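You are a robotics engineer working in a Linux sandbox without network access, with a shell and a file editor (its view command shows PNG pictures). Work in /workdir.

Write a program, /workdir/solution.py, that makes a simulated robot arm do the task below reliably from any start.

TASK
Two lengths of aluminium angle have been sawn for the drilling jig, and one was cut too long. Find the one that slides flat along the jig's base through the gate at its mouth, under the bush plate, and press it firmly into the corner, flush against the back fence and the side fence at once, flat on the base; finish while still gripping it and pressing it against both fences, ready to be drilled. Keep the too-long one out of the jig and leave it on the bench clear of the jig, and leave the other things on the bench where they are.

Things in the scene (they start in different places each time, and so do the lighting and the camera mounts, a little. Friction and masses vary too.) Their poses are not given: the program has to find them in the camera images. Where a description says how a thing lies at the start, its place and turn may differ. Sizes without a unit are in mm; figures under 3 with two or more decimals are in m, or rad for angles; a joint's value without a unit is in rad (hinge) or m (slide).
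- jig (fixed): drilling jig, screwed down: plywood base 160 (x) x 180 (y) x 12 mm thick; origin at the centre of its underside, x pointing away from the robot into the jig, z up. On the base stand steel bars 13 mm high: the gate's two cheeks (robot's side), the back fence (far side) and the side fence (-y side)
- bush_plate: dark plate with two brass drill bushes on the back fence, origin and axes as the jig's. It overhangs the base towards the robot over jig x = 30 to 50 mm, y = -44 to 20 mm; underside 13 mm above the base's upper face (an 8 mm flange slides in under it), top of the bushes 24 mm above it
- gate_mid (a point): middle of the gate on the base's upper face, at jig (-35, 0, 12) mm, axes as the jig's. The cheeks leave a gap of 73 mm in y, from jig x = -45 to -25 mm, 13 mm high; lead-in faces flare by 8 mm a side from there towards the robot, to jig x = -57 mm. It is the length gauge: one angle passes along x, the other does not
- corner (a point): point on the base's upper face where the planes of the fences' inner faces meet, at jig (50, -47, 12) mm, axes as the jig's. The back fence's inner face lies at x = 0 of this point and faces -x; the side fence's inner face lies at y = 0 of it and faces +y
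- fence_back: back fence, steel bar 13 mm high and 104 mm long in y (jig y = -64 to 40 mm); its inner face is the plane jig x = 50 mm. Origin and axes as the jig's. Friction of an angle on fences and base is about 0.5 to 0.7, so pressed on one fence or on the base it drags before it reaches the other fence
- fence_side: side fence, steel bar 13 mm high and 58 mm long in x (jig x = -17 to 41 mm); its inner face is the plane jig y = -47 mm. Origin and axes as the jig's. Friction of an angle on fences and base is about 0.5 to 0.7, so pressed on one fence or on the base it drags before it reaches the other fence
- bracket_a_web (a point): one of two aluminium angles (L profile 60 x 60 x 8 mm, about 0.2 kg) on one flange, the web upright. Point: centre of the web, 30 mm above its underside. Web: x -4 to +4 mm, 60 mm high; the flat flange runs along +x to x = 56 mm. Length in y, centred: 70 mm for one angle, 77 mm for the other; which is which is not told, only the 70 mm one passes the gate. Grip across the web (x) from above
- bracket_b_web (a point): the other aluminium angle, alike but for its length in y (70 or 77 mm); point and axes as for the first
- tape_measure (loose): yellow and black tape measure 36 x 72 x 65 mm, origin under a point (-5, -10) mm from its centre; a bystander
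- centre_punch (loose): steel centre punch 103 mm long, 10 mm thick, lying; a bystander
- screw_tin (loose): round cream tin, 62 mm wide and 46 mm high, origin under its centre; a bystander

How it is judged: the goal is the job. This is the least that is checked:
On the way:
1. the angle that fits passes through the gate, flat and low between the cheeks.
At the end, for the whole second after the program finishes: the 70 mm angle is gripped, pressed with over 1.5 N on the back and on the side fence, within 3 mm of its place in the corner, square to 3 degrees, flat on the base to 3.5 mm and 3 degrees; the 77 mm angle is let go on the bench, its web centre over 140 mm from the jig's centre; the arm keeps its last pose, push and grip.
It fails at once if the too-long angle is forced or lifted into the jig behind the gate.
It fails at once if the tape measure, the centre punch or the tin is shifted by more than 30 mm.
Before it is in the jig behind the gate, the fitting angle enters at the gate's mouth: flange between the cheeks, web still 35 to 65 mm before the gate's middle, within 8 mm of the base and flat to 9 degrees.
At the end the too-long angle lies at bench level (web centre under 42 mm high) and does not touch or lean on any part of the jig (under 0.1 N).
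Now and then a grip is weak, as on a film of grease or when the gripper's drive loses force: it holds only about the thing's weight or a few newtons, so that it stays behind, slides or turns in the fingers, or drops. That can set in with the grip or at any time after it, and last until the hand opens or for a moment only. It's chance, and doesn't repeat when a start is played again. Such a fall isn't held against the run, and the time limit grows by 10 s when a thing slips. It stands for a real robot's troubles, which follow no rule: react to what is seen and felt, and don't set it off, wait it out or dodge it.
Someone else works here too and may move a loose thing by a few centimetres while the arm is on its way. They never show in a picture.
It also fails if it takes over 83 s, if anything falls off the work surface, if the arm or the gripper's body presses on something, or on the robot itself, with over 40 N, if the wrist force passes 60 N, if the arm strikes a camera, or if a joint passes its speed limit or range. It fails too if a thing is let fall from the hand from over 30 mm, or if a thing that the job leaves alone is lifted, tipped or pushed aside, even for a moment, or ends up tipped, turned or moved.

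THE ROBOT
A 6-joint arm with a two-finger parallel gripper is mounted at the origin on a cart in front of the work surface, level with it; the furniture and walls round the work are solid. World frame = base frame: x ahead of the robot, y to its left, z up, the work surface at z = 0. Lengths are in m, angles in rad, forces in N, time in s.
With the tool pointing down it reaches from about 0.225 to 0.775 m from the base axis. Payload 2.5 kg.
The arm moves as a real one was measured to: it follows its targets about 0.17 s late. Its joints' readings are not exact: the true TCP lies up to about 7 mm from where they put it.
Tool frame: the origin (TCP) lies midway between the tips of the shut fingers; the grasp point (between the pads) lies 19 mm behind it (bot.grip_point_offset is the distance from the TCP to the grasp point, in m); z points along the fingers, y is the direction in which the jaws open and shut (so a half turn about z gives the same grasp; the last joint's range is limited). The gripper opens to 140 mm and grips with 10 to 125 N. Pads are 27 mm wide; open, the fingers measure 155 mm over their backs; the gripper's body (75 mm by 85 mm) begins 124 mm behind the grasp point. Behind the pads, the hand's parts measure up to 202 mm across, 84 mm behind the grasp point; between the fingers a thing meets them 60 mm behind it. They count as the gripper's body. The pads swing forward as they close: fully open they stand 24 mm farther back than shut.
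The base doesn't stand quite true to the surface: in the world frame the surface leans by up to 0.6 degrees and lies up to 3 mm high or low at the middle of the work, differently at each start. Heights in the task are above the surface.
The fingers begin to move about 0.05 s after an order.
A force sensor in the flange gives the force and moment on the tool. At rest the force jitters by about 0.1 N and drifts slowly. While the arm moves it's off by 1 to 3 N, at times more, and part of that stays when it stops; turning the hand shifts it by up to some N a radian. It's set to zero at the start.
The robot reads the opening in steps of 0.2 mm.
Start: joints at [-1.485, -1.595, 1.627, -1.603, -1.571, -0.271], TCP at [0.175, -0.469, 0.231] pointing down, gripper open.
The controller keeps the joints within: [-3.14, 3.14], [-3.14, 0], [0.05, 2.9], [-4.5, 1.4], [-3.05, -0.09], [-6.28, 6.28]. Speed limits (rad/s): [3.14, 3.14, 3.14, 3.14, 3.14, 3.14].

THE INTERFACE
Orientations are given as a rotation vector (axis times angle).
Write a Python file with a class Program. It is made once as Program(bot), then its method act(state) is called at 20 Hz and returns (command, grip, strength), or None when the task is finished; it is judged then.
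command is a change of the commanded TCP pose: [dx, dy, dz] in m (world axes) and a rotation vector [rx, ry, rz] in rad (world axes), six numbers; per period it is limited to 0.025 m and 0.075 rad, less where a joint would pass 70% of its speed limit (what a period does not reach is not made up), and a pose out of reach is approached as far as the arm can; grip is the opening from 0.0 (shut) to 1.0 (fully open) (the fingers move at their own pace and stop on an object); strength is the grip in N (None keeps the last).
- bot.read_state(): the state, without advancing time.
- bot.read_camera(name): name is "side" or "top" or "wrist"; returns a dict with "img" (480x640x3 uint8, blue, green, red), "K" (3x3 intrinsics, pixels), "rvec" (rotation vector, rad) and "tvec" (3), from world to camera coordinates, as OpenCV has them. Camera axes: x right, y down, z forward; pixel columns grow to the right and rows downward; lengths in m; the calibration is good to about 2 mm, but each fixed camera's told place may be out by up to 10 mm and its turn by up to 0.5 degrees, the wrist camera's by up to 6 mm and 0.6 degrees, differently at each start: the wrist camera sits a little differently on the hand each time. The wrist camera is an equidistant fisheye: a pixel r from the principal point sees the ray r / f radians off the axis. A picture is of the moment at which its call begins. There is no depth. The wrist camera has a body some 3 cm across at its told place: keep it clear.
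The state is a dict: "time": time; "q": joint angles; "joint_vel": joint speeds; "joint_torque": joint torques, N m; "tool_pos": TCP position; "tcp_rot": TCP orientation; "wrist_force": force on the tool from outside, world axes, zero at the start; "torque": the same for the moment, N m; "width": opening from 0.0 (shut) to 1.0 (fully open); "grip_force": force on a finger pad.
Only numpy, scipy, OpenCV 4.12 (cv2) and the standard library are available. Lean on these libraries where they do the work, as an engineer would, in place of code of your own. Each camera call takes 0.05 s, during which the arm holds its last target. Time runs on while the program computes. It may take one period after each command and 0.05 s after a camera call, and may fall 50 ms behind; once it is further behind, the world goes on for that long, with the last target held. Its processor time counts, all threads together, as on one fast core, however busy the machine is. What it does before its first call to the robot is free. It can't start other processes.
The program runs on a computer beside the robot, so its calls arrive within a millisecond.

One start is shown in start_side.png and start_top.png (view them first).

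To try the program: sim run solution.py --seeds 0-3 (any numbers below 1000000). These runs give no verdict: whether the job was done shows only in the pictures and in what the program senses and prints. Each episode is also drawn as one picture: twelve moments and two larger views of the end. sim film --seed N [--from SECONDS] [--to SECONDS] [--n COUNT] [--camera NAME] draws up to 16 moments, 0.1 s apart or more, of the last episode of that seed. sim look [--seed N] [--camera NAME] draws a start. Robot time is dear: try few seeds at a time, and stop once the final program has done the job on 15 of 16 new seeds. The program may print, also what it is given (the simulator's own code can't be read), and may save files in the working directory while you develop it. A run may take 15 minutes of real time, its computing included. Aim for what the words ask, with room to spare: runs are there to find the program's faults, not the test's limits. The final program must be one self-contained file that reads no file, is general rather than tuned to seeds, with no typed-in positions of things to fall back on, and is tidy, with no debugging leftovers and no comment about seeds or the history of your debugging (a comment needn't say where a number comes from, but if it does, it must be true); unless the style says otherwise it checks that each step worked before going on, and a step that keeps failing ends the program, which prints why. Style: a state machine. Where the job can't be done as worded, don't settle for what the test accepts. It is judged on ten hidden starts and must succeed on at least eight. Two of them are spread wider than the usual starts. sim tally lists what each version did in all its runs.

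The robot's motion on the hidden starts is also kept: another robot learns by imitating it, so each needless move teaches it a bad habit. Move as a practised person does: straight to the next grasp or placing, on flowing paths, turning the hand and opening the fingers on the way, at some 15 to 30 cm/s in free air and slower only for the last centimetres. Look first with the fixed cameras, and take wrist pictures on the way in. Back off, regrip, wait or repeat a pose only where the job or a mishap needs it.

```bash
cd /workdir; ls -la; sim --help; nproc; python3 -V
```

View /workdir/start_side.png

View /workdir/start_top.png

```text
total 952
drwxr-xr-x  3 agent agent   4096 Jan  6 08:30 .
drwxr-xr-x 23 root  root    4096 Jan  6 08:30 ..
drwxr-xr-x  2 agent agent   4096 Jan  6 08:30 pics
-rw-r--r--  1 agent agent 419316 Jan  1  1970 start_side.png
-rw-r--r--  1 agent agent 538780 Jan  1  1970 start_top.png
usage: sim [-h] {run,look,film,tally} ...

positional arguments:
  {run,look,film,tally}

options:
  -h, --help            show this help message and exit
4
Python 3.13.15
```

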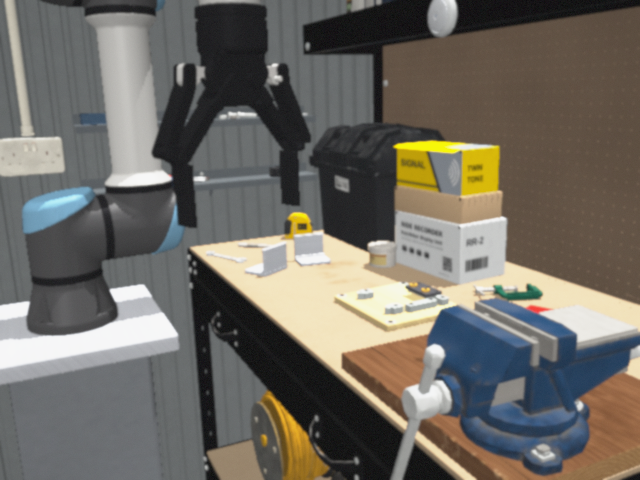

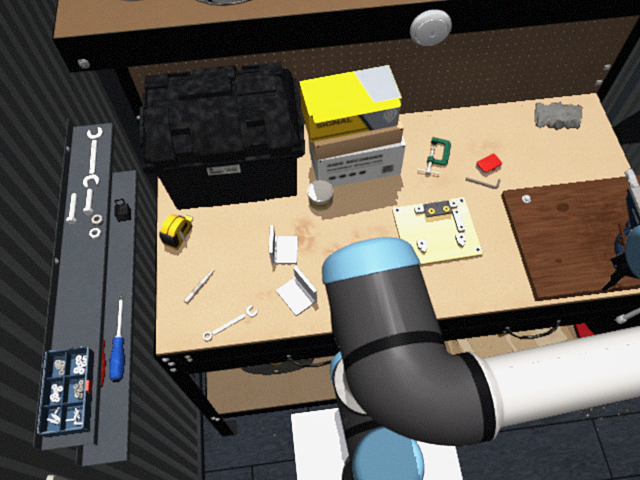

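```bash
cd /workdir; for c in run look film tally; do sim $c --help; done; python3 -c "import numpy, scipy, cv2; print(numpy.__version__, scipy.__version__, cv2.__version__)"; pip list 2>/dev/null; ls pics
```

```text
usage: sim run [-h] [--seeds SEEDS] [--film] program

positional arguments:
  program

options:
  -h, --help     show this help message and exit
  --seeds SEEDS
  --film
usage: sim look [-h] [--seed SEED] [--camera CAMERA]

options:
  -h, --help       show this help message and exit
  --seed SEED
  --camera CAMERA
usage: sim film [-h] [--seed SEED] [--from START] [--to STOP] [--n N]
                [--camera CAMERA]

options:
  -h, --help       show this help message and exit
  --seed SEED
  --from START
  --to STOP
  --n N
  --camera CAMERA
usage: sim tally [-h] [program]

positional arguments:
  program

options:
  -h, --help  show this help message and exit
2.3.5 1.16.1 4.12.0
```

```bash
cd /workdir; for s in 0 1 2 3; do sim look --seed $s; done; sim look --seed 0 --camera wrist; ls -la pics
```

```text
picture: /workdir/pics/look_1.png
picture: /workdir/pics/look_2.png
picture: /workdir/pics/look_3.png
picture: /workdir/pics/look_4.png
picture: /workdir/pics/look_5.png
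total 2132
drwxr-xr-x 2 agent agent   4096 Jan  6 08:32 .
drwxr-xr-x 3 agent agent   4096 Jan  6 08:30 ..
-rw-r--r-- 1 agent agent 412506 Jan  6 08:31 look_1.png
-rw-r--r-- 1 agent agent 415448 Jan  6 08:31 look_2.png
-rw-r--r-- 1 agent agent 415885 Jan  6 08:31 look_3.png
-rw-r--r-- 1 agent agent 417164 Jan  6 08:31 look_4.png
-rw-r--r-- 1 agent agent 505981 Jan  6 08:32 look_5.png
```

```bash
cd /workdir; mkdir -p dev data; cat > dev/probe.py <<'E'
import numpy as np, pickle, os, glob
class Program:
    def __init__(s, bot):
        s.bot=bot
    def act(s, st):
        d={n:s.bot.read_camera(n) for n in ("side","top","wrist")}
        d['state']=st
        k=len(glob.glob('/workdir/data/start_*.pkl'))
        import time
        pickle.dump(d,open('/workdir/data/start_%d.pkl'%time.time_ns(),'wb'))
        print(st, s.bot.grip_point_offset, [a for a in dir(s.bot) if a[0]!='_'])
        for n in ("side","top","wrist"): print(n,{k:np.round(v,4).tolist() for k,v in d[n].items() if k!='img'})
        return None
E
time sim run dev/probe.py --seeds 0-3; ls data pics
```

View /workdir/pics/look_5.png

```text
seed 0: ran (1.45 s)
  peaks (forces smoothed over 0.04 s; joint_speed as a share of its limit): {'wrist_N': 0.03, 'joint_speed': 0.0}
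  printed:
    {'time': 0.0, 'q': array([-1.485312, -1.5945  ,  1.627212, -1.6035  , -1.5708  , -0.27132 ]), 'joint_vel': array([ 1.37103742e-03, -9.73719531e-05, -1.93946128e-03, -1.05265616e-03,
           -1.46553057e-03, -8.33353218e-05]), 'joint_torque': array([-7.52459470e-02, -2.25091130e+01, -2.36929803e+01, -2.64967005e+00,
            1.59657448e-04,  8.67051626e-03]), 'tool_pos': array([ 0.17463832, -0.46851445,  0.23119296]), 'tcp_rot': array([-2.58039157e+00,  1.79197048e+00,  1.27915492e-05]), 'wrist_force': array([0., 0., 0.]), 'torque': array([-5.09248747e-05, -7.16529256e-04,  4.33435999e-04]), 'grip_force': 0.0, 'width': 1.0003499999999999} 0.0188 ['MotionError', 'grip_point_offset', 'read_camera', 'read_state']
    side {'K': [[622.0169, 0.0, 318.763], [0.0, 622.0169, 244.7154], [0.0, 0.0, 1.0]], 'rvec': [1.7556, -0.4416, 0.3094], 'tvec': [-0.4323, 0.1223, 1.0793]}
    top {'K': [[589.6488, 0.0, 326.868], [0.0, 589.6488, 241.9256], [0.0, 0.0, 1.0]], 'rvec': [1.8178, -2.0802, 0.5284], 'tvec': [0.1233, 0.4731, 1.1188]}
    wrist {'K': [[371.6483, 0.0, 319.5022], [0.0, 371.6483, 237.7761], [0.0, 0.0, 1.0]], 'rvec': [-0.546, 3.027, 0.3772], 'tvec': [0.0075, 0.4518, 0.5856]}
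seed 1: ran (1.45 s)
  peaks (forces smoothed over 0.04 s; joint_speed as a share of its limit): {'wrist_N': 0.03, 'joint_speed': 0.0}
  printed:
    {'time': 0.0, 'q': array([-1.4853  , -1.5945  ,  1.6272  , -1.603512, -1.5708  , -0.271296]), 'joint_vel': array([-0.00034041,  0.0003335 , -0.00156024,  0.0003729 ,  0.00188876,
            0.0013281 ]), 'joint_torque': array([ 2.14456609e-01, -2.27693307e+01, -2.36658604e+01, -2.63566228e+00,
            4.03812312e-02,  2.01357824e-02]), 'tool_pos': array([ 0.17464466, -0.46852073,  0.23120006]), 'tcp_rot': array([ 2.58037233e+00, -1.79198006e+00,  1.12777187e-05]), 'wrist_force': array([0., 0., 0.]), 'torque': array([0.00830498, 0.00553634, 0.00312941]), 'grip_force': 0.0, 'width': 1.0003499999999999} 0.0188 ['MotionError', 'grip_point_offset', 'read_camera', 'read_state']
    side {'K': [[622.0169, 0.0, 318.763], [0.0, 622.0169, 244.7154], [0.0, 0.0, 1.0]], 'rvec': [1.8023, -0.437, 0.3051], 'tvec': [-0.4424, 0.105, 1.08]}
    top {'K': [[589.6488, 0.0, 326.868], [0.0, 589.6488, 241.9256], [0.0, 0.0, 1.0]], 'rvec': [1.7868, -2.1386, 0.5009], 'tvec': [0.1291, 0.4369, 1.1257]}
    wrist {'K': [[371.6483, 0.0, 319.5022], [0.0, 371.6483, 237.7761], [0.0, 0.0, 1.0]], 'rvec': [-0.546, 3.027, 0.3772], 'tvec': [0.0075, 0.4518, 0.5856]}
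seed 2: ran (1.45 s)
  peaks (forces smoothed over 0.04 s; joint_speed as a share of its limit): {'wrist_N': 0.03, 'joint_speed': 0.0}
  printed:
    {'time': 0.0, 'q': array([-1.485288, -1.594488,  1.627212, -1.6035  , -1.570812, -0.271284]), 'joint_vel': array([-0.00039347, -0.00076258,  0.00086007,  0.00049015,  0.00066872,
           -0.00145107]), 'joint_torque': array([-1.41319119e-01, -2.25042812e+01, -2.36965736e+01, -2.65238950e+00,
           -1.74803339e-03, -1.56112483e-02]), 'tool_pos': array([ 0.17464552, -0.46851142,  0.23118718]), 'tcp_rot': array([-2.58037953e+00,  1.79198506e+00,  3.93340654e-05]), 'wrist_force': array([0., 0., 0.]), 'torque': array([-0.00012749,  0.00120653,  0.00090984]), 'grip_force': 0.0, 'width': 1.0003499999999999} 0.0188 ['MotionError', 'grip_point_offset', 'read_camera', 'read_state']
    side {'K': [[622.0169, 0.0, 318.763], [0.0, 622.0169, 244.7154], [0.0, 0.0, 1.0]], 'rvec': [1.7548, -0.4199, 0.3084], 'tvec': [-0.4401, 0.1387, 1.076]}
    top {'K': [[589.6488, 0.0, 326.868], [0.0, 589.6488, 241.9256], [0.0, 0.0, 1.0]], 'rvec': [1.7873, -2.1025, 0.5058], 'tvec': [0.1239, 0.4591, 1.1469]}
    wrist {'K': [[371.6483, 0.0, 319.5022], [0.0, 371.6483, 237.7761], [0.0, 0.0, 1.0]], 'rvec': [-0.546, 3.027, 0.3772], 'tvec': [0.0075, 0.4518, 0.5856]}
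seed 3: ran (1.45 s)
  peaks (forces smoothed over 0.04 s; joint_speed as a share of its limit): {'wrist_N': 0.02, 'joint_speed': 0.0}
  printed:
    {'time': 0.0, 'q': array([-1.485288, -1.5945  ,  1.6272  , -1.6035  , -1.570776, -0.271296]), 'joint_vel': array([-0.00089121,  0.00096467,  0.00066105,  0.00036804,  0.00052   ,
           -0.00104215]), 'joint_torque': array([-2.60271528e-01, -2.27379896e+01, -2.36879315e+01, -2.61893026e+00,
           -6.44904819e-03, -3.12453367e-03]), 'tool_pos': array([ 0.17465815, -0.46851382,  0.23119886]), 'tcp_rot': array([-2.58038657e+00,  1.79196700e+00, -2.82581049e-05]), 'wrist_force': array([0., 0., 0.]), 'torque': array([-0.00653805,  0.00102404,  0.00498412]), 'grip_force': 0.0, 'width': 1.0003499999999999} 0.0188 ['MotionError', 'grip_point_offset', 'read_camera', 'read_state']
    side {'K': [[622.0169, 0.0, 318.763], [0.0, 622.0169, 244.7154], [0.0, 0.0, 1.0]], 'rvec': [1.7914, -0.3899, 0.36], 'tvec': [-0.4406, 0.0806, 1.0808]}
    top {'K': [[589.6488, 0.0, 326.868], [0.0, 589.6488, 241.9256], [0.0, 0.0, 1.0]], 'rvec': [1.8228, -2.0822, 0.5194], 'tvec': [0.1084, 0.4596, 1.1342]}
    wrist {'K': [[371.6483, 0.0, 319.5022], [0.0, 371.6483, 237.7761], [0.0, 0.0, 1.0]], 'rvec': [-0.546, 3.027, 0.3772], 'tvec': [0.0075, 0.4518, 0.5856]}
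4 run
data:
start_1799224338403636542.pkl
start_1799224338669458442.pkl
start_1799224338760565217.pkl
start_1799224339736858125.pkl

pics:
look_1.png
look_2.png
look_3.png
look_4.png
look_5.png

real	0m6.264s
user	0m0.032s
sys	0m0.008s
```

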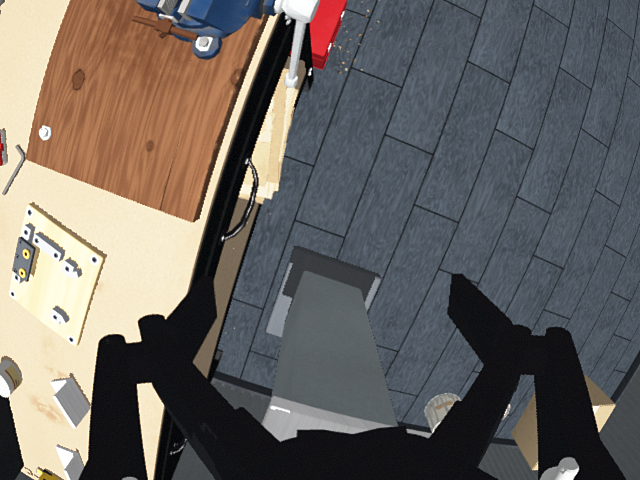

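```bash
cd /workdir; rm data/*; sed -i '/print(/d' dev/probe.py; for s in $(seq 0 23); do sim run dev/probe.py --seeds $s >/dev/null; mv data/start_*.pkl data/s$s.pkl; done; cat > dev/mont.py <<'E'
import pickle,cv2,numpy as np
ims=[]
for s in range(24):
    d=pickle.load(open(f'data/s{s}.pkl','rb'))
    im=d['top']['img'][130:380,130:560].copy()
    cv2.putText(im,str(s),(5,20),0,0.7,(0,0,255),2)
    ims.append(im)
for k in range(2):
    cv2.imwrite(f'pics/m{k}.png',np.vstack([np.hstack(ims[k*12+i*3:k*12+i*3+3]) for i in range(4)]))
E
python3 dev/mont.py
```

View /workdir/pics/m0.png

View /workdir/pics/m1.png

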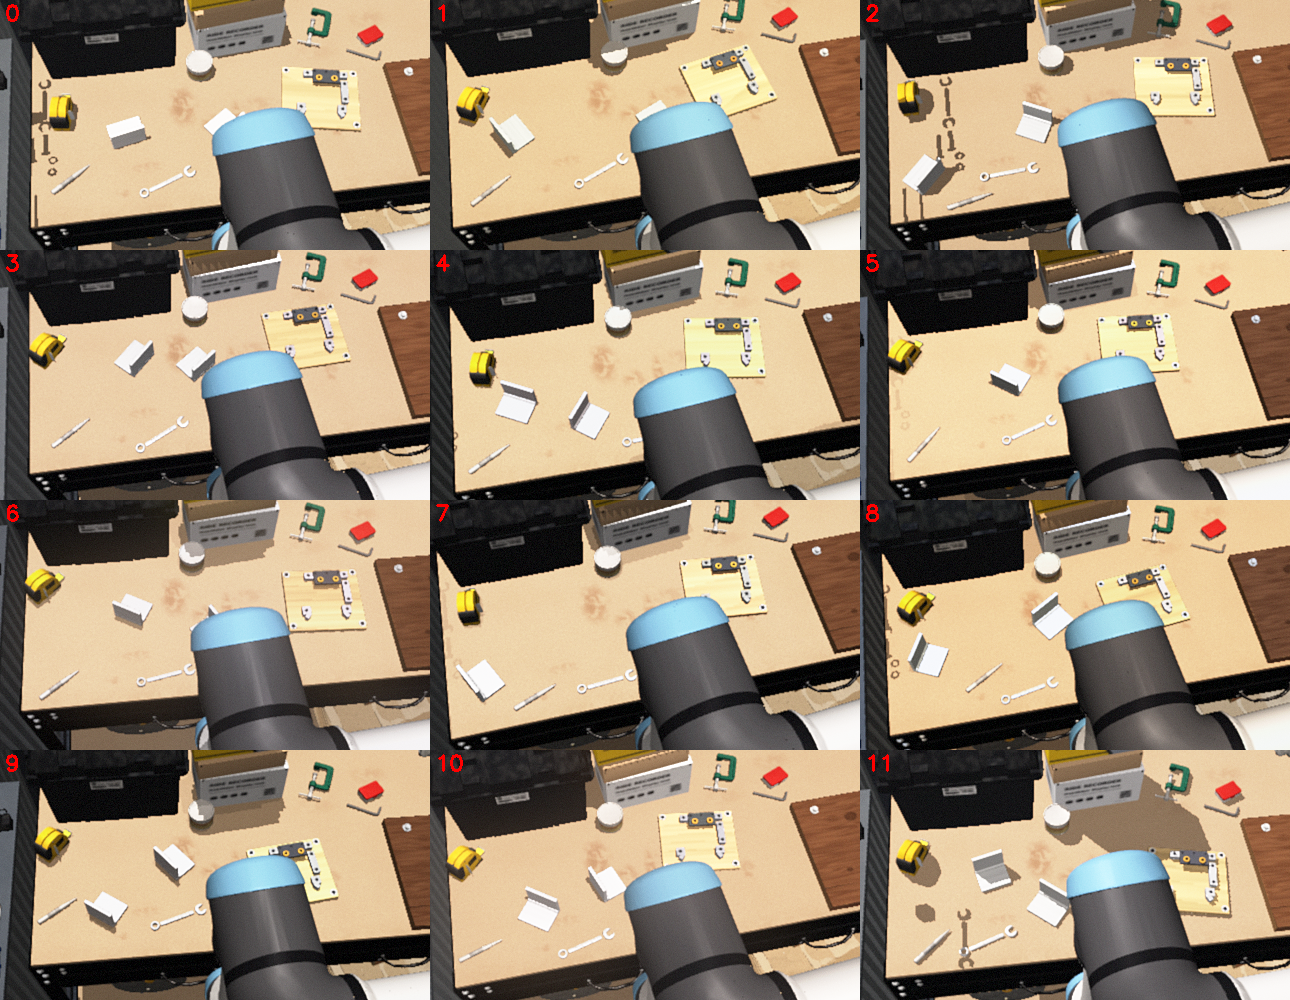

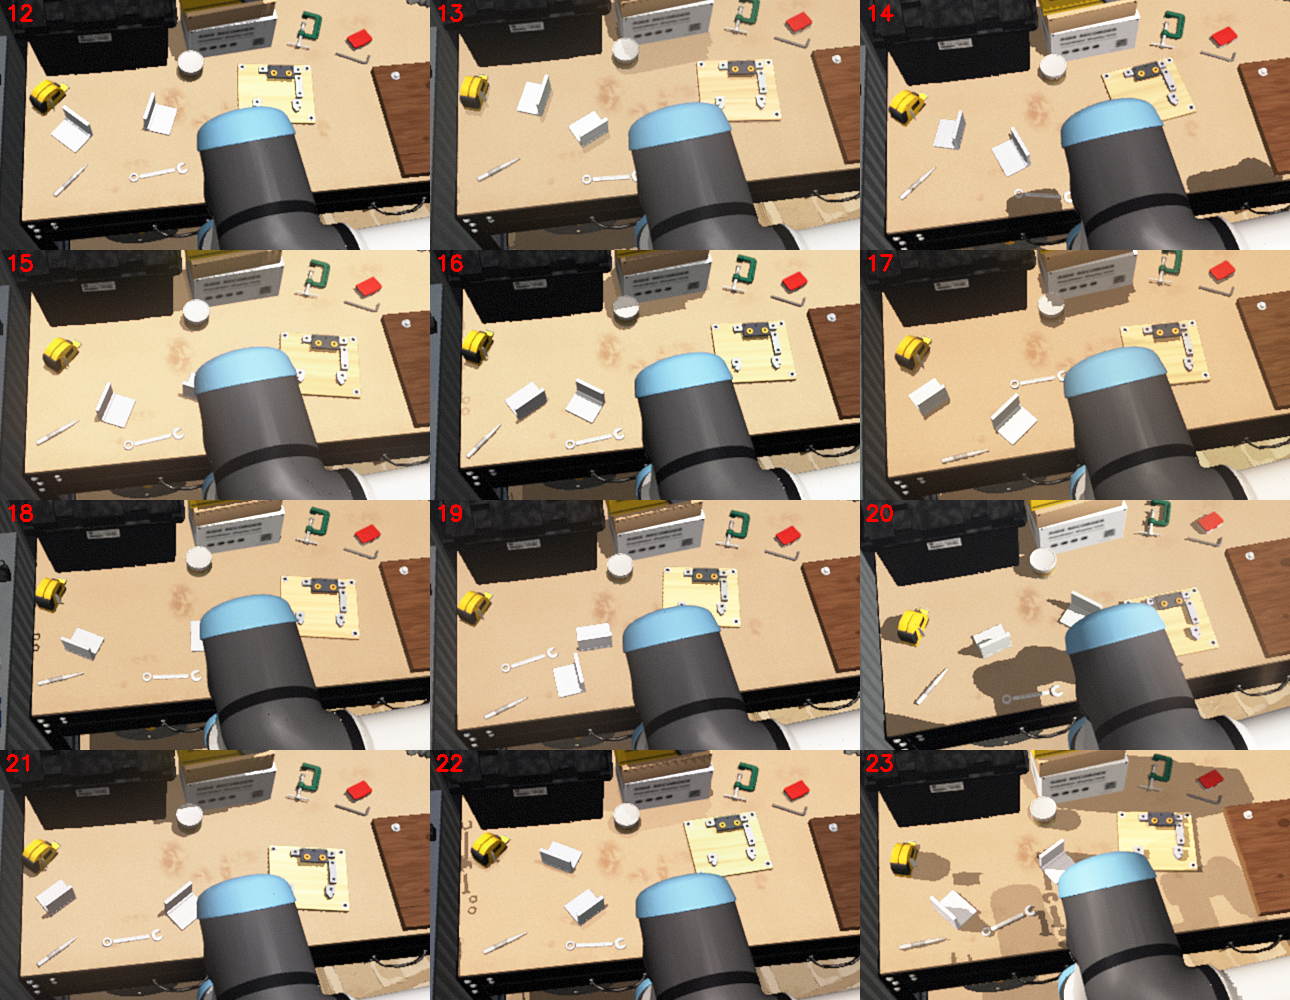

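```bash
cd /workdir; cat > dev/g.py <<'E'
import pickle,cv2,numpy as np
from scipy.spatial.transform import Rotation as R
np.set_printoptions(precision=4,suppress=True)
d=pickle.load(open('data/s0.pkl','rb'))
for n in ('side','top','wrist'):
    c=d[n];Rc=R.from_rotvec(np.ravel(c['rvec'])).as_matrix();p=-Rc.T@np.ravel(c['tvec'])
    print(n,p,Rc[2])
st=d['state'];Rt=R.from_rotvec(st['tcp_rot']).as_matrix()
print(Rt,'\ncam in tool',Rt.T@(p-st['tool_pos']),'\n',Rt.T@Rc.T)
ims=[]
for s in (0,2,5,7,9,11,20,23):
    d=pickle.load(open(f'data/s{s}.pkl','rb'))
    a=cv2.resize(d['side']['img'][180:350,170:490],None,fx=2,fy=2,interpolation=cv2.INTER_CUBIC)
    ims.append(a)
cv2.imwrite('pics/m0.png',np.vstack([np.hstack(ims[i*2:i*2+2]) for i in range(4)]))
# rectified top view
d=pickle.load(open('data/s4.pkl','rb'));c=d['top']
X,Y=np.meshgrid(np.arange(0.9,0.15,-0.001),np.arange(0.6,-0.6,-0.001),indexing='ij')
P=np.stack([X,Y,0*X],-1).reshape(-1,3)
uv=cv2.projectPoints(P,np.array(c['rvec']),np.array(c['tvec']),np.array(c['K']),None)[0].reshape(X.shape+(2,)).astype(np.float32)
im=cv2.remap(c['img'],uv,None,cv2.INTER_CUBIC)
for x in np.arange(0.2,0.9,0.1):
    r=int((0.9-x)*1000);cv2.line(im,(0,r),(1200,r),(255,0,0),1);cv2.putText(im,'%.1f'%x,(0,r),0,0.5,(0,0,255))
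for y in np.arange(-0.5,0.6,0.1):
    r=int((0.6-y)*1000);cv2.line(im,(r,0),(r,750),(255,0,0),1);cv2.putText(im,'%.1f'%y,(r,15),0,0.5,(0,0,255))
cv2.imwrite('pics/m1.png',im)
E
python3 dev/g.py
```

View /workdir/pics/m0.png

View /workdir/pics/m1.png

```text
side [-0.069  -1.1129  0.3514] [ 0.4353  0.8712 -0.2268]
top [-0.1038  0.1352  1.209 ] [ 0.4753 -0.0616 -0.8777]
wrist [ 0.2097 -0.5426  0.457 ] [-0.0845  0.2301 -0.9695]
[[ 0.3493 -0.937  -0.    ]
 [-0.937  -0.3493  0.    ]
 [-0.      0.     -1.    ]] 
cam in tool [ 0.0816 -0.0069 -0.2258] 
 [[-0.     -0.9695 -0.2452]
 [ 1.      0.0003 -0.0012]
 [ 0.0012 -0.2452  0.9695]]
```

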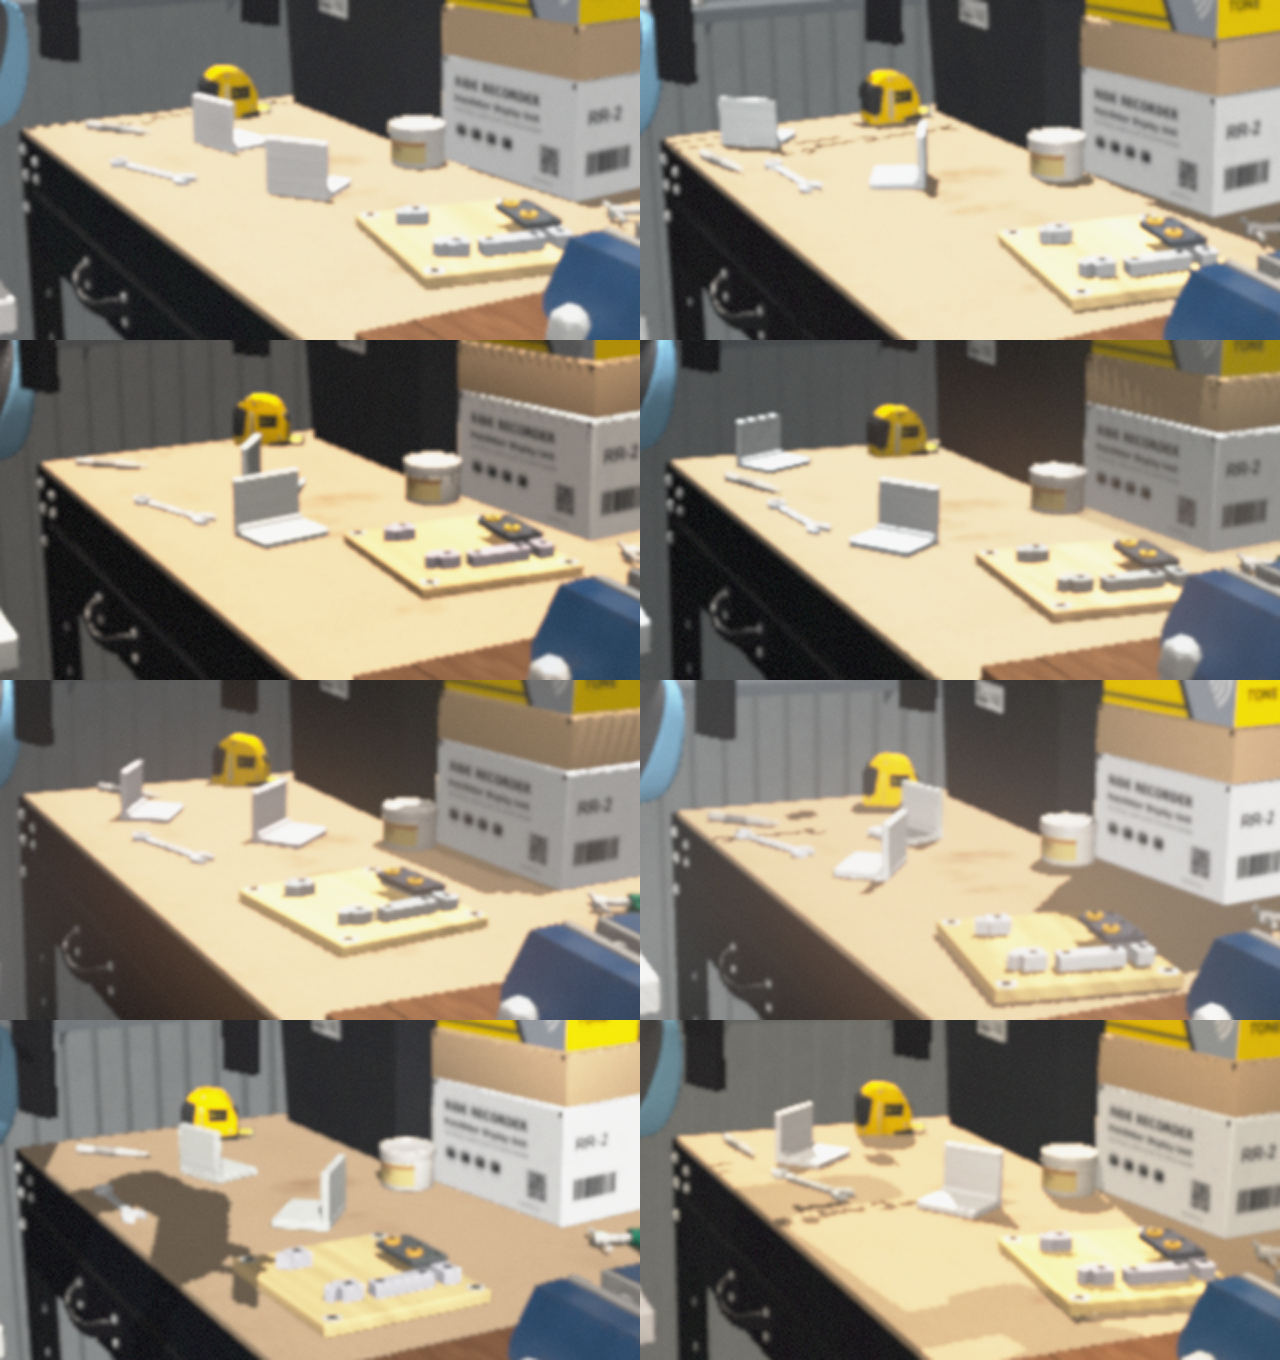

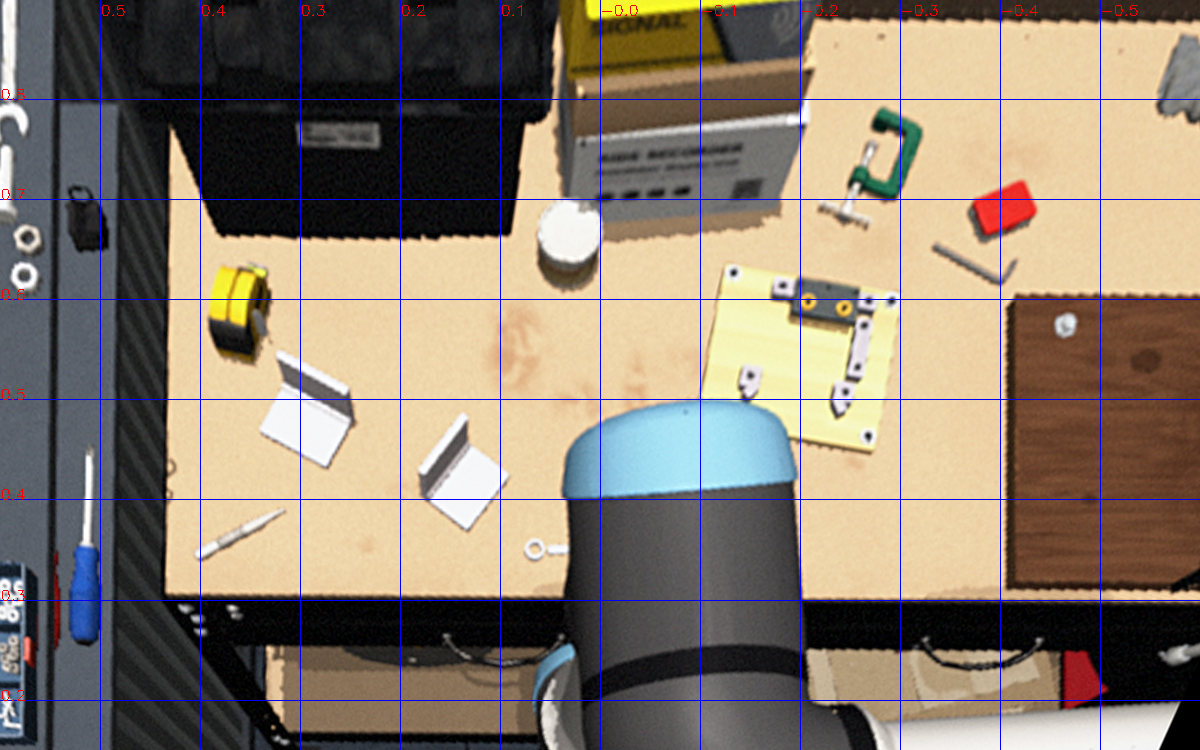

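```bash
cd /workdir; cat > dev/fly.py <<'E'
import numpy as np, pickle
from scipy.spatial.transform import Rotation as R
def down(yaw): return R.from_euler('z',yaw)*R.from_euler('x',np.pi)
class Program:
    def __init__(s, bot):
        s.bot=bot; s.log=[]; s.pics=[]; s.g=s.run(); s.grip=1.0
    def snap(s,n='wrist'):
        st=s.bot.read_state(); c=s.bot.read_camera(n); s.pics.append((n,st,c))
    def move(s,p,yaw,T,every=0,grip=None):
        p0,y0,t0=s.p.copy(),s.yaw,s.st['time']; k=0
        if grip is not None: s.grip=grip
        while True:
            k+=1
            if every and k%every==0: s.snap()
            u=min(1,(s.bot.read_state()['time']+.05-t0)/T); w=u*u*(3-2*u)
            q=p0+(np.array(p)-p0)*w; y=y0+(yaw-y0)*w
            d=q-s.p; d*=min(1,.0245/(np.linalg.norm(d)+1e-9)); dy=np.clip(y-s.yaw,-.074,.074)
            s.p=s.p+d; s.yaw+=dy
            yield [*d,0,0,dy]
            if u>=1 and np.allclose(s.p,p) and abs(s.yaw-yaw)<1e-6: break
    def wait(s,n):
        for i in range(n): yield [0]*6
    def run(s):
        s.p=s.st['tool_pos'].copy(); m=R.from_rotvec(s.st['tcp_rot']).as_matrix(); s.yaw=np.arctan2(m[1,0],m[0,0])
        yield from s.move([.42,-.19,.2],-1.57,2.0,4)
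        yield from s.wait(12); s.snap()
        yield from s.move([.52,-.17,.07],-1.57,1.2,0,0.5)
        yield from s.wait(12); s.snap()
        yield from s.move([.48,-.19,.07],0,1.8,0,0.3)
        yield from s.wait(12); s.snap()
        yield from s.move([.52,-.21,.07],1.57,1.8,0,0.06)
        yield from s.wait(12); s.snap()
        yield from s.move([.42,.1,.2],1.0,2.0,4,0.5)
        yield from s.wait(12); s.snap(); s.snap('top'); s.snap('side')
        yield from s.move([.45,.25,.12],1.0,1.2,4,0.5)
        yield from s.wait(12); s.snap()
    def act(s, st):
        s.st=st
        c=next(s.g,None)
        s.log.append((st,s.p.copy(),s.yaw,s.grip))
        if c is None:
            pickle.dump((s.log,s.pics),open('/workdir/data/fly.pkl','wb')); return None
        return c,s.grip,None
E
time sim run dev/fly.py --seeds 4; cat > dev/v.py <<'E'
import pickle,cv2,numpy as np
log,pics=pickle.load(open('data/fly.pkl','rb'))
for i,(n,st,c) in enumerate(pics): print(i,n,round(st['time'],2),st['tool_pos'].round(3),round(st['width'],3))
np.set_printoptions(precision=4,suppress=True,linewidth=200)
for st,p,y,g in log[:100]: print('%.2f'%st['time'],p,st['tool_pos'],st['wrist_force'].round(1),round(st['width'],3),g)
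E
python3 dev/v.py
```

```text
seed 4: ran (15.1 s)
  peaks (forces smoothed over 0.04 s; joint_speed as a share of its limit): {'wrist_N': 1.71, 'joint_speed': 0.43}
seed 4 drawn, picture: /workdir/pics/film_29_4.png
1 run
0 wrist 0.15 [ 0.175 -0.468  0.231] 1.0
1 wrist 0.4 [ 0.186 -0.456  0.23 ] 1.0
2 wrist 0.65 [ 0.212 -0.426  0.226] 1.0
3 wrist 0.9 [ 0.251 -0.383  0.222] 1.0
4 wrist 1.15 [ 0.295 -0.333  0.216] 1.0
5 wrist 1.4 [ 0.34  -0.282  0.21 ] 1.0
6 wrist 1.65 [ 0.379 -0.237  0.205] 1.0
7 wrist 1.9 [ 0.407 -0.205  0.202] 1.0
8 wrist 2.6 [ 0.42 -0.19  0.2 ] 1.0
9 wrist 4.45 [ 0.52 -0.17  0.07] 0.5
10 wrist 6.9 [ 0.48 -0.19  0.07] 0.3
11 wrist 9.3 [ 0.52 -0.21  0.07] 0.06
12 wrist 9.5 [ 0.519 -0.209  0.071] 0.22
13 wrist 9.75 [ 0.514 -0.191  0.078] 0.5
14 wrist 10.0 [ 0.502 -0.154  0.094] 0.5
15 wrist 10.25 [ 0.486 -0.103  0.115] 0.5
16 wrist 10.5 [ 0.468 -0.047  0.139] 0.5
17 wrist 10.75 [0.45  0.009 0.162] 0.5
18 wrist 11.0 [0.434 0.057 0.182] 0.5
19 wrist 11.25 [0.424 0.088 0.195] 0.5
20 wrist 11.95 [0.42 0.1  0.2 ] 0.5
21 top 12.0 [0.42 0.1  0.2 ] 0.5
22 side 12.05 [0.42 0.1  0.2 ] 0.5
23 wrist 12.25 [0.421 0.106 0.197] 0.5
24 wrist 12.5 [0.428 0.138 0.18 ] 0.5
25 wrist 12.75 [0.437 0.182 0.157] 0.5
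26 wrist 13.0 [0.445 0.223 0.134] 0.5
27 wrist 13.75 [0.45 0.25 0.12] 0.5
0.00 [ 0.1751 -0.468   0.2311] [ 0.1746 -0.4685  0.2312] [0. 0. 0.] 1.0 1.0
0.05 [ 0.1764 -0.4665  0.231 ] [ 0.1747 -0.4685  0.2312] [-0.1 -0.  -0.1] 1.0 1.0
0.10 [ 0.1786 -0.464   0.2307] [ 0.1747 -0.4684  0.2312] [-0.3 -0.2  0.1] 1.0 1.0
0.15 [ 0.1852 -0.4565  0.2298] [ 0.1751 -0.468   0.2311] [ 0.1 -0.5  0.5] 1.0 1.0
0.25 [ 0.1896 -0.4516  0.2293] [ 0.1769 -0.4659  0.2309] [-0.4 -0.5  0.5] 1.0 1.0
0.30 [ 0.1946 -0.4459  0.2287] [ 0.1787 -0.4639  0.2306] [-0.3 -1.7  0.2] 1.0 1.0
0.35 [ 0.2002 -0.4395  0.2279] [ 0.1817 -0.4605  0.2302] [-0.8 -0.6  0.1] 1.0 1.0
0.40 [ 0.213  -0.425   0.2263] [ 0.1856 -0.4562  0.2297] [-0.9 -0.1  0.4] 1.0 1.0
0.50 [ 0.2201 -0.4169  0.2254] [ 0.1941 -0.4467  0.2288] [-0.3 -0.2  0.4] 1.0 1.0
0.55 [ 0.2276 -0.4084  0.2244] [ 0.1988 -0.4414  0.2281] [-1.7 -1.1 -0.6] 1.0 1.0
0.60 [ 0.2355 -0.3994  0.2234] [ 0.2053 -0.4341  0.2273] [-0.2 -0.6  0. ] 1.0 1.0
0.65 [ 0.2517 -0.3811  0.2214] [ 0.2125 -0.4261  0.2264] [-0.2 -0.2  0.3] 1.0 1.0
0.75 [ 0.261  -0.3705  0.2202] [ 0.2262 -0.4106  0.2248] [-0.8  0.5  0.2] 1.0 1.0
0.80 [ 0.2699 -0.3604  0.2191] [ 0.233  -0.403   0.2239] [-0.6 -1.3  1.1] 1.0 1.0
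0.85 [ 0.279  -0.3501  0.2179] [ 0.2417 -0.3933  0.2228] [-0.4  0.8 -0. ] 1.0 1.0
0.90 [ 0.2951 -0.3318  0.2159] [ 0.251  -0.3829  0.2216] [ 1.   0.7 -0.4] 1.0 1.0
1.00 [ 0.3065 -0.3188  0.2144] [ 0.2678 -0.3637  0.2195] [-0.2  0.3 -0.3] 1.0 1.0
1.05 [ 0.3157 -0.3084  0.2133] [ 0.2755 -0.355   0.2185] [-1.   0.   0.7] 1.0 1.0
1.10 [ 0.3247 -0.2982  0.2121] [ 0.285  -0.3444  0.2173] [0.  0.4 0.7] 1.0 1.0
1.15 [ 0.3409 -0.2798  0.2101] [ 0.2951 -0.3331  0.216 ] [0.  0.9 0.8] 1.0 1.0
1.25 [ 0.3509 -0.2685  0.2088] [ 0.313  -0.3125  0.2138] [-0.1  0.8  0.3] 1.0 1.0
1.30 [ 0.3591 -0.2591  0.2077] [ 0.3209 -0.3036  0.2127] [-1.1  0.   0.5] 1.0 1.0
1.35 [ 0.367  -0.2502  0.2067] [ 0.3304 -0.2931  0.2116] [ 0.1  0.3 -0.2] 1.0 1.0
1.40 [ 0.3817 -0.2335  0.2049] [ 0.3399 -0.2822  0.2103] [ 0.5  0.8 -1. ] 1.0 1.0
1.50 [ 0.3883 -0.226   0.204 ] [ 0.3563 -0.2632  0.2082] [ 0.2  0.7 -1.1] 1.0 1.0
1.55 [ 0.3945 -0.219   0.2032] [ 0.3635 -0.2551  0.2072] [-1.  -0.3 -0.3] 1.0 1.0
1.60 [ 0.4001 -0.2126  0.2025] [ 0.3716 -0.246   0.2062] [-0.4  0.8  0.2] 1.0 1.0
1.65 [ 0.4095 -0.202   0.2013] [ 0.3793 -0.2371  0.2053] [-0.4  0.3  0.3] 1.0 1.0
1.75 [ 0.4131 -0.1978  0.2009] [ 0.3919 -0.2224  0.2036] [ 0.4  0.3 -0.1] 1.0 1.0
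1.80 [ 0.4161 -0.1945  0.2005] [ 0.397  -0.2166  0.203 ] [-0.2  0.2  0.1] 1.0 1.0
1.85 [ 0.4182 -0.192   0.2002] [ 0.4024 -0.2104  0.2023] [ 0.4  1.6 -0.1] 1.0 1.0
1.90 [ 0.42 -0.19  0.2 ] [ 0.4072 -0.2049  0.2017] [0.1 1.7 0.3] 1.0 1.0
2.00 [ 0.42 -0.19  0.2 ] [ 0.414  -0.1969  0.2008] [0.2 1.3 0.3] 1.0 1.0
2.05 [ 0.42 -0.19  0.2 ] [ 0.4161 -0.1945  0.2005] [-0.2  1.5  0.3] 1.0 1.0
2.10 [ 0.42 -0.19  0.2 ] [ 0.4177 -0.1927  0.2003] [-0.1  1.   0.2] 1.0 1.0
2.15 [ 0.42 -0.19  0.2 ] [ 0.4187 -0.1915  0.2002] [-0.4  1.8  0. ] 1.0 1.0
2.20 [ 0.42 -0.19  0.2 ] [ 0.4193 -0.1908  0.2001] [-0.3  1.5  0.2] 1.0 1.0
2.25 [ 0.42 -0.19  0.2 ] [ 0.4196 -0.1904  0.2001] [-0.5  1.3 -0. ] 1.0 1.0
2.30 [ 0.42 -0.19  0.2 ] [ 0.4198 -0.1903  0.2   ] [-0.8  1.  -0. ] 1.0 1.0
2.35 [ 0.42 -0.19  0.2 ] [ 0.4199 -0.1901  0.2   ] [-0.4  1.   0.1] 1.0 1.0
2.40 [ 0.42 -0.19  0.2 ] [ 0.4199 -0.1901  0.2   ] [-0.5  0.9  0. ] 1.0 1.0
2.45 [ 0.42 -0.19  0.2 ] [ 0.42 -0.19  0.2 ] [-0.6  0.9  0.4] 1.0 1.0
2.50 [ 0.42 -0.19  0.2 ] [ 0.42 -0.19  0.2 ] [-0.3  1.1  0.2] 1.0 1.0
2.55 [ 0.42 -0.19  0.2 ] [ 0.42 -0.19  0.2 ] [-0.5  1.1  0.1] 1.0 1.0
2.60 [ 0.422  -0.1896  0.1974] [ 0.42 -0.19  0.2 ] [-0.9  1.5 -0.2] 1.0 0.5
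2.70 [ 0.4243 -0.1891  0.1944] [ 0.42 -0.19  0.2 ] [-0.8  0.8  0.1] 1.0 0.5
2.75 [ 0.4274 -0.1885  0.1904] [ 0.4204 -0.19    0.1996] [-0.8  1.1  0.5] 0.93 0.5
2.80 [ 0.4312 -0.1878  0.1854] [ 0.4214 -0.1898  0.1984] [-0.8  0.7  0.6] 0.84 0.5
2.85 [ 0.4356 -0.1869  0.1797] [ 0.423  -0.1895  0.1963] [-0.7  1.2  0.3] 0.751 0.5
2.90 [ 0.4406 -0.1859  0.1733] [ 0.4254 -0.1891  0.1933] [-0.6  1.1  1. ] 0.662 0.5
2.95 [ 0.4459 -0.1848  0.1663] [ 0.4284 -0.1885  0.1895] [-0.7  1.6  0.6] 0.573 0.5
3.00 [ 0.4516 -0.1837  0.1589] [ 0.432  -0.1878  0.1847] [-0.8  1.3  0.2] 0.504 0.5
3.05 [ 0.4576 -0.1825  0.1511] [ 0.4363 -0.187   0.1792] [-0.7  1.  -0.3] 0.5 0.5
3.10 [ 0.4638 -0.1812  0.1431] [ 0.441  -0.1861  0.1731] [-0.9  1.   0.5] 0.5 0.5
3.15 [ 0.47  -0.18   0.135] [ 0.4462 -0.1851  0.1664] [-0.5  1.3  0.9] 0.5 0.5
3.20 [ 0.4762 -0.1788  0.1269] [ 0.4518 -0.184   0.1592] [0.2 0.9 0.4] 0.5 0.5
3.25 [ 0.4824 -0.1775  0.1189] [ 0.4576 -0.1829  0.1517] [-0.3  1.6 -0. ] 0.5 0.5
3.30 [ 0.4884 -0.1763  0.1111] [ 0.4636 -0.1817  0.144 ] [0.3 1.1 1.2] 0.5 0.5
3.35 [ 0.4941 -0.1752  0.1037] [ 0.4696 -0.1805  0.136 ] [0.4 2.  0.7] 0.5 0.5
3.40 [ 0.4994 -0.1741  0.0967] [ 0.4757 -0.1793  0.1281] [0.4 1.2 0.3] 0.5 0.5
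3.45 [ 0.5044 -0.1731  0.0903] [ 0.4817 -0.178   0.1202] [0.9 0.6 0.3] 0.5 0.5
3.50 [ 0.5088 -0.1722  0.0846] [ 0.4875 -0.1768  0.1126] [-0.1  1.3  0.1] 0.5 0.5
3.55 [ 0.5126 -0.1715  0.0796] [ 0.4931 -0.1757  0.1053] [-0.1  1.1 -0.1] 0.5 0.5
3.60 [ 0.5157 -0.1709  0.0756] [ 0.4983 -0.1746  0.0984] [0.7 1.8 0.1] 0.5 0.5
3.65 [ 0.518  -0.1704  0.0726] [ 0.5031 -0.1736  0.0921] [-0.3  1.5 -1.2] 0.5 0.5
3.70 [ 0.5195 -0.1701  0.0707] [ 0.5074 -0.1727  0.0865] [-0.2  1.1 -0. ] 0.5 0.5
3.75 [ 0.52 -0.17  0.07] [ 0.5111 -0.1719  0.0816] [0.2 1.3 0.1] 0.5 0.5
3.80 [ 0.52 -0.17  0.07] [ 0.5141 -0.1712  0.0776] [-0.1  0.9 -0.2] 0.5 0.5
3.85 [ 0.52 -0.17  0.07] [ 0.5163 -0.1707  0.0746] [ 0.   1.2 -0.2] 0.5 0.5
3.90 [ 0.52 -0.17  0.07] [ 0.5178 -0.1704  0.0726] [-0.2  1.4 -0.8] 0.5 0.5
3.95 [ 0.52 -0.17  0.07] [ 0.5187 -0.1702  0.0714] [-0.5  1.2 -0.1] 0.5 0.5
4.00 [ 0.52 -0.17  0.07] [ 0.5193 -0.1701  0.0708] [-0.2  0.8 -0.1] 0.5 0.5
4.05 [ 0.52 -0.17  0.07] [ 0.5196 -0.1701  0.0704] [-0.1  0.9  0. ] 0.5 0.5
4.10 [ 0.52 -0.17  0.07] [ 0.5198 -0.17    0.0702] [-0.5  1.1  0. ] 0.5 0.5
4.15 [ 0.52 -0.17  0.07] [ 0.5199 -0.17    0.0701] [-0.4  0.9  0.2] 0.5 0.5
4.20 [ 0.52 -0.17  0.07] [ 0.5199 -0.17    0.0701] [-0.4  1.2  0.3] 0.5 0.5
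4.25 [ 0.52 -0.17  0.07] [ 0.52 -0.17  0.07] [-0.2  1.1  0.5] 0.5 0.5
4.30 [ 0.52 -0.17  0.07] [ 0.52 -0.17  0.07] [-0.5  1.   0.2] 0.5 0.5
4.35 [ 0.52 -0.17  0.07] [ 0.52 -0.17  0.07] [-0.5  0.9  0.2] 0.5 0.5
4.40 [ 0.52 -0.17  0.07] [ 0.52 -0.17  0.07] [-0.3  0.9  0.6] 0.5 0.5
4.45 [ 0.5196 -0.1702  0.07  ] [ 0.52 -0.17  0.07] [-0.4  1.   0.4] 0.5 0.3
4.55 [ 0.5192 -0.1704  0.07  ] [ 0.52 -0.17  0.07] [-0.2  1.   0.4] 0.5 0.3
4.60 [ 0.5186 -0.1707  0.07  ] [ 0.5199 -0.1701  0.07  ] [-0.4  1.  -0.1] 0.429 0.3
4.65 [ 0.5179 -0.1711  0.07  ] [ 0.5197 -0.1702  0.07  ] [-0.   1.2  0.1] 0.341 0.3
4.70 [ 0.517  -0.1715  0.07  ] [ 0.5195 -0.1703  0.07  ] [0.1 0.8 0.3] 0.302 0.3
4.75 [ 0.5161 -0.172   0.07  ] [ 0.519  -0.1705  0.07  ] [0.2 0.9 0.5] 0.3 0.3
4.80 [ 0.515  -0.1725  0.07  ] [ 0.5185 -0.1708  0.07  ] [-0.   0.4  0.4] 0.3 0.3
4.85 [ 0.5138 -0.1731  0.07  ] [ 0.5177 -0.1711  0.07  ] [0.3 1.1 0.7] 0.3 0.3
4.90 [ 0.5125 -0.1738  0.07  ] [ 0.5169 -0.1715  0.07  ] [ 0.7  0.8 -0.2] 0.3 0.3
4.95 [ 0.5111 -0.1745  0.07  ] [ 0.516 -0.172  0.07 ] [-0.2  1.   0.1] 0.3 0.3
5.00 [ 0.5096 -0.1752  0.07  ] [ 0.5149 -0.1726  0.07  ] [0.3 1.  0. ] 0.3 0.3
5.05 [ 0.5081 -0.1759  0.07  ] [ 0.5137 -0.1732  0.07  ] [ 0.5  0.9 -0.4] 0.3 0.3
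5.10 [ 0.5066 -0.1767  0.07  ] [ 0.5124 -0.1738  0.07  ] [ 0.6  1.  -0.4] 0.3 0.3
5.15 [ 0.505  -0.1775  0.07  ] [ 0.5111 -0.1745  0.07  ] [0.4 1.3 0.1] 0.3 0.3
5.20 [ 0.5033 -0.1783  0.07  ] [ 0.5097 -0.1752  0.07  ] [ 0.6 -0.  -0.3] 0.3 0.3
5.25 [ 0.5017 -0.1792  0.07  ] [ 0.5082 -0.1759  0.07  ] [ 1.1  0.  -0.3] 0.3 0.3
5.30 [ 0.5  -0.18  0.07] [ 0.5066 -0.1767  0.07  ] [ 0.8  0.3 -0. ] 0.3 0.3
5.35 [ 0.4983 -0.1808  0.07  ] [ 0.5051 -0.1775  0.07  ] [ 0.4 -0.6 -0.3] 0.3 0.3
5.40 [ 0.4967 -0.1817  0.07  ] [ 0.5035 -0.1783  0.07  ] [ 0.9 -0.2 -0.1] 0.3 0.3
5.45 [ 0.495  -0.1825  0.07  ] [ 0.5018 -0.1791  0.07  ] [ 0.8 -0.7 -0.9] 0.3 0.3

real	0m40.204s
user	0m0.030s
sys	0m0.009s
```

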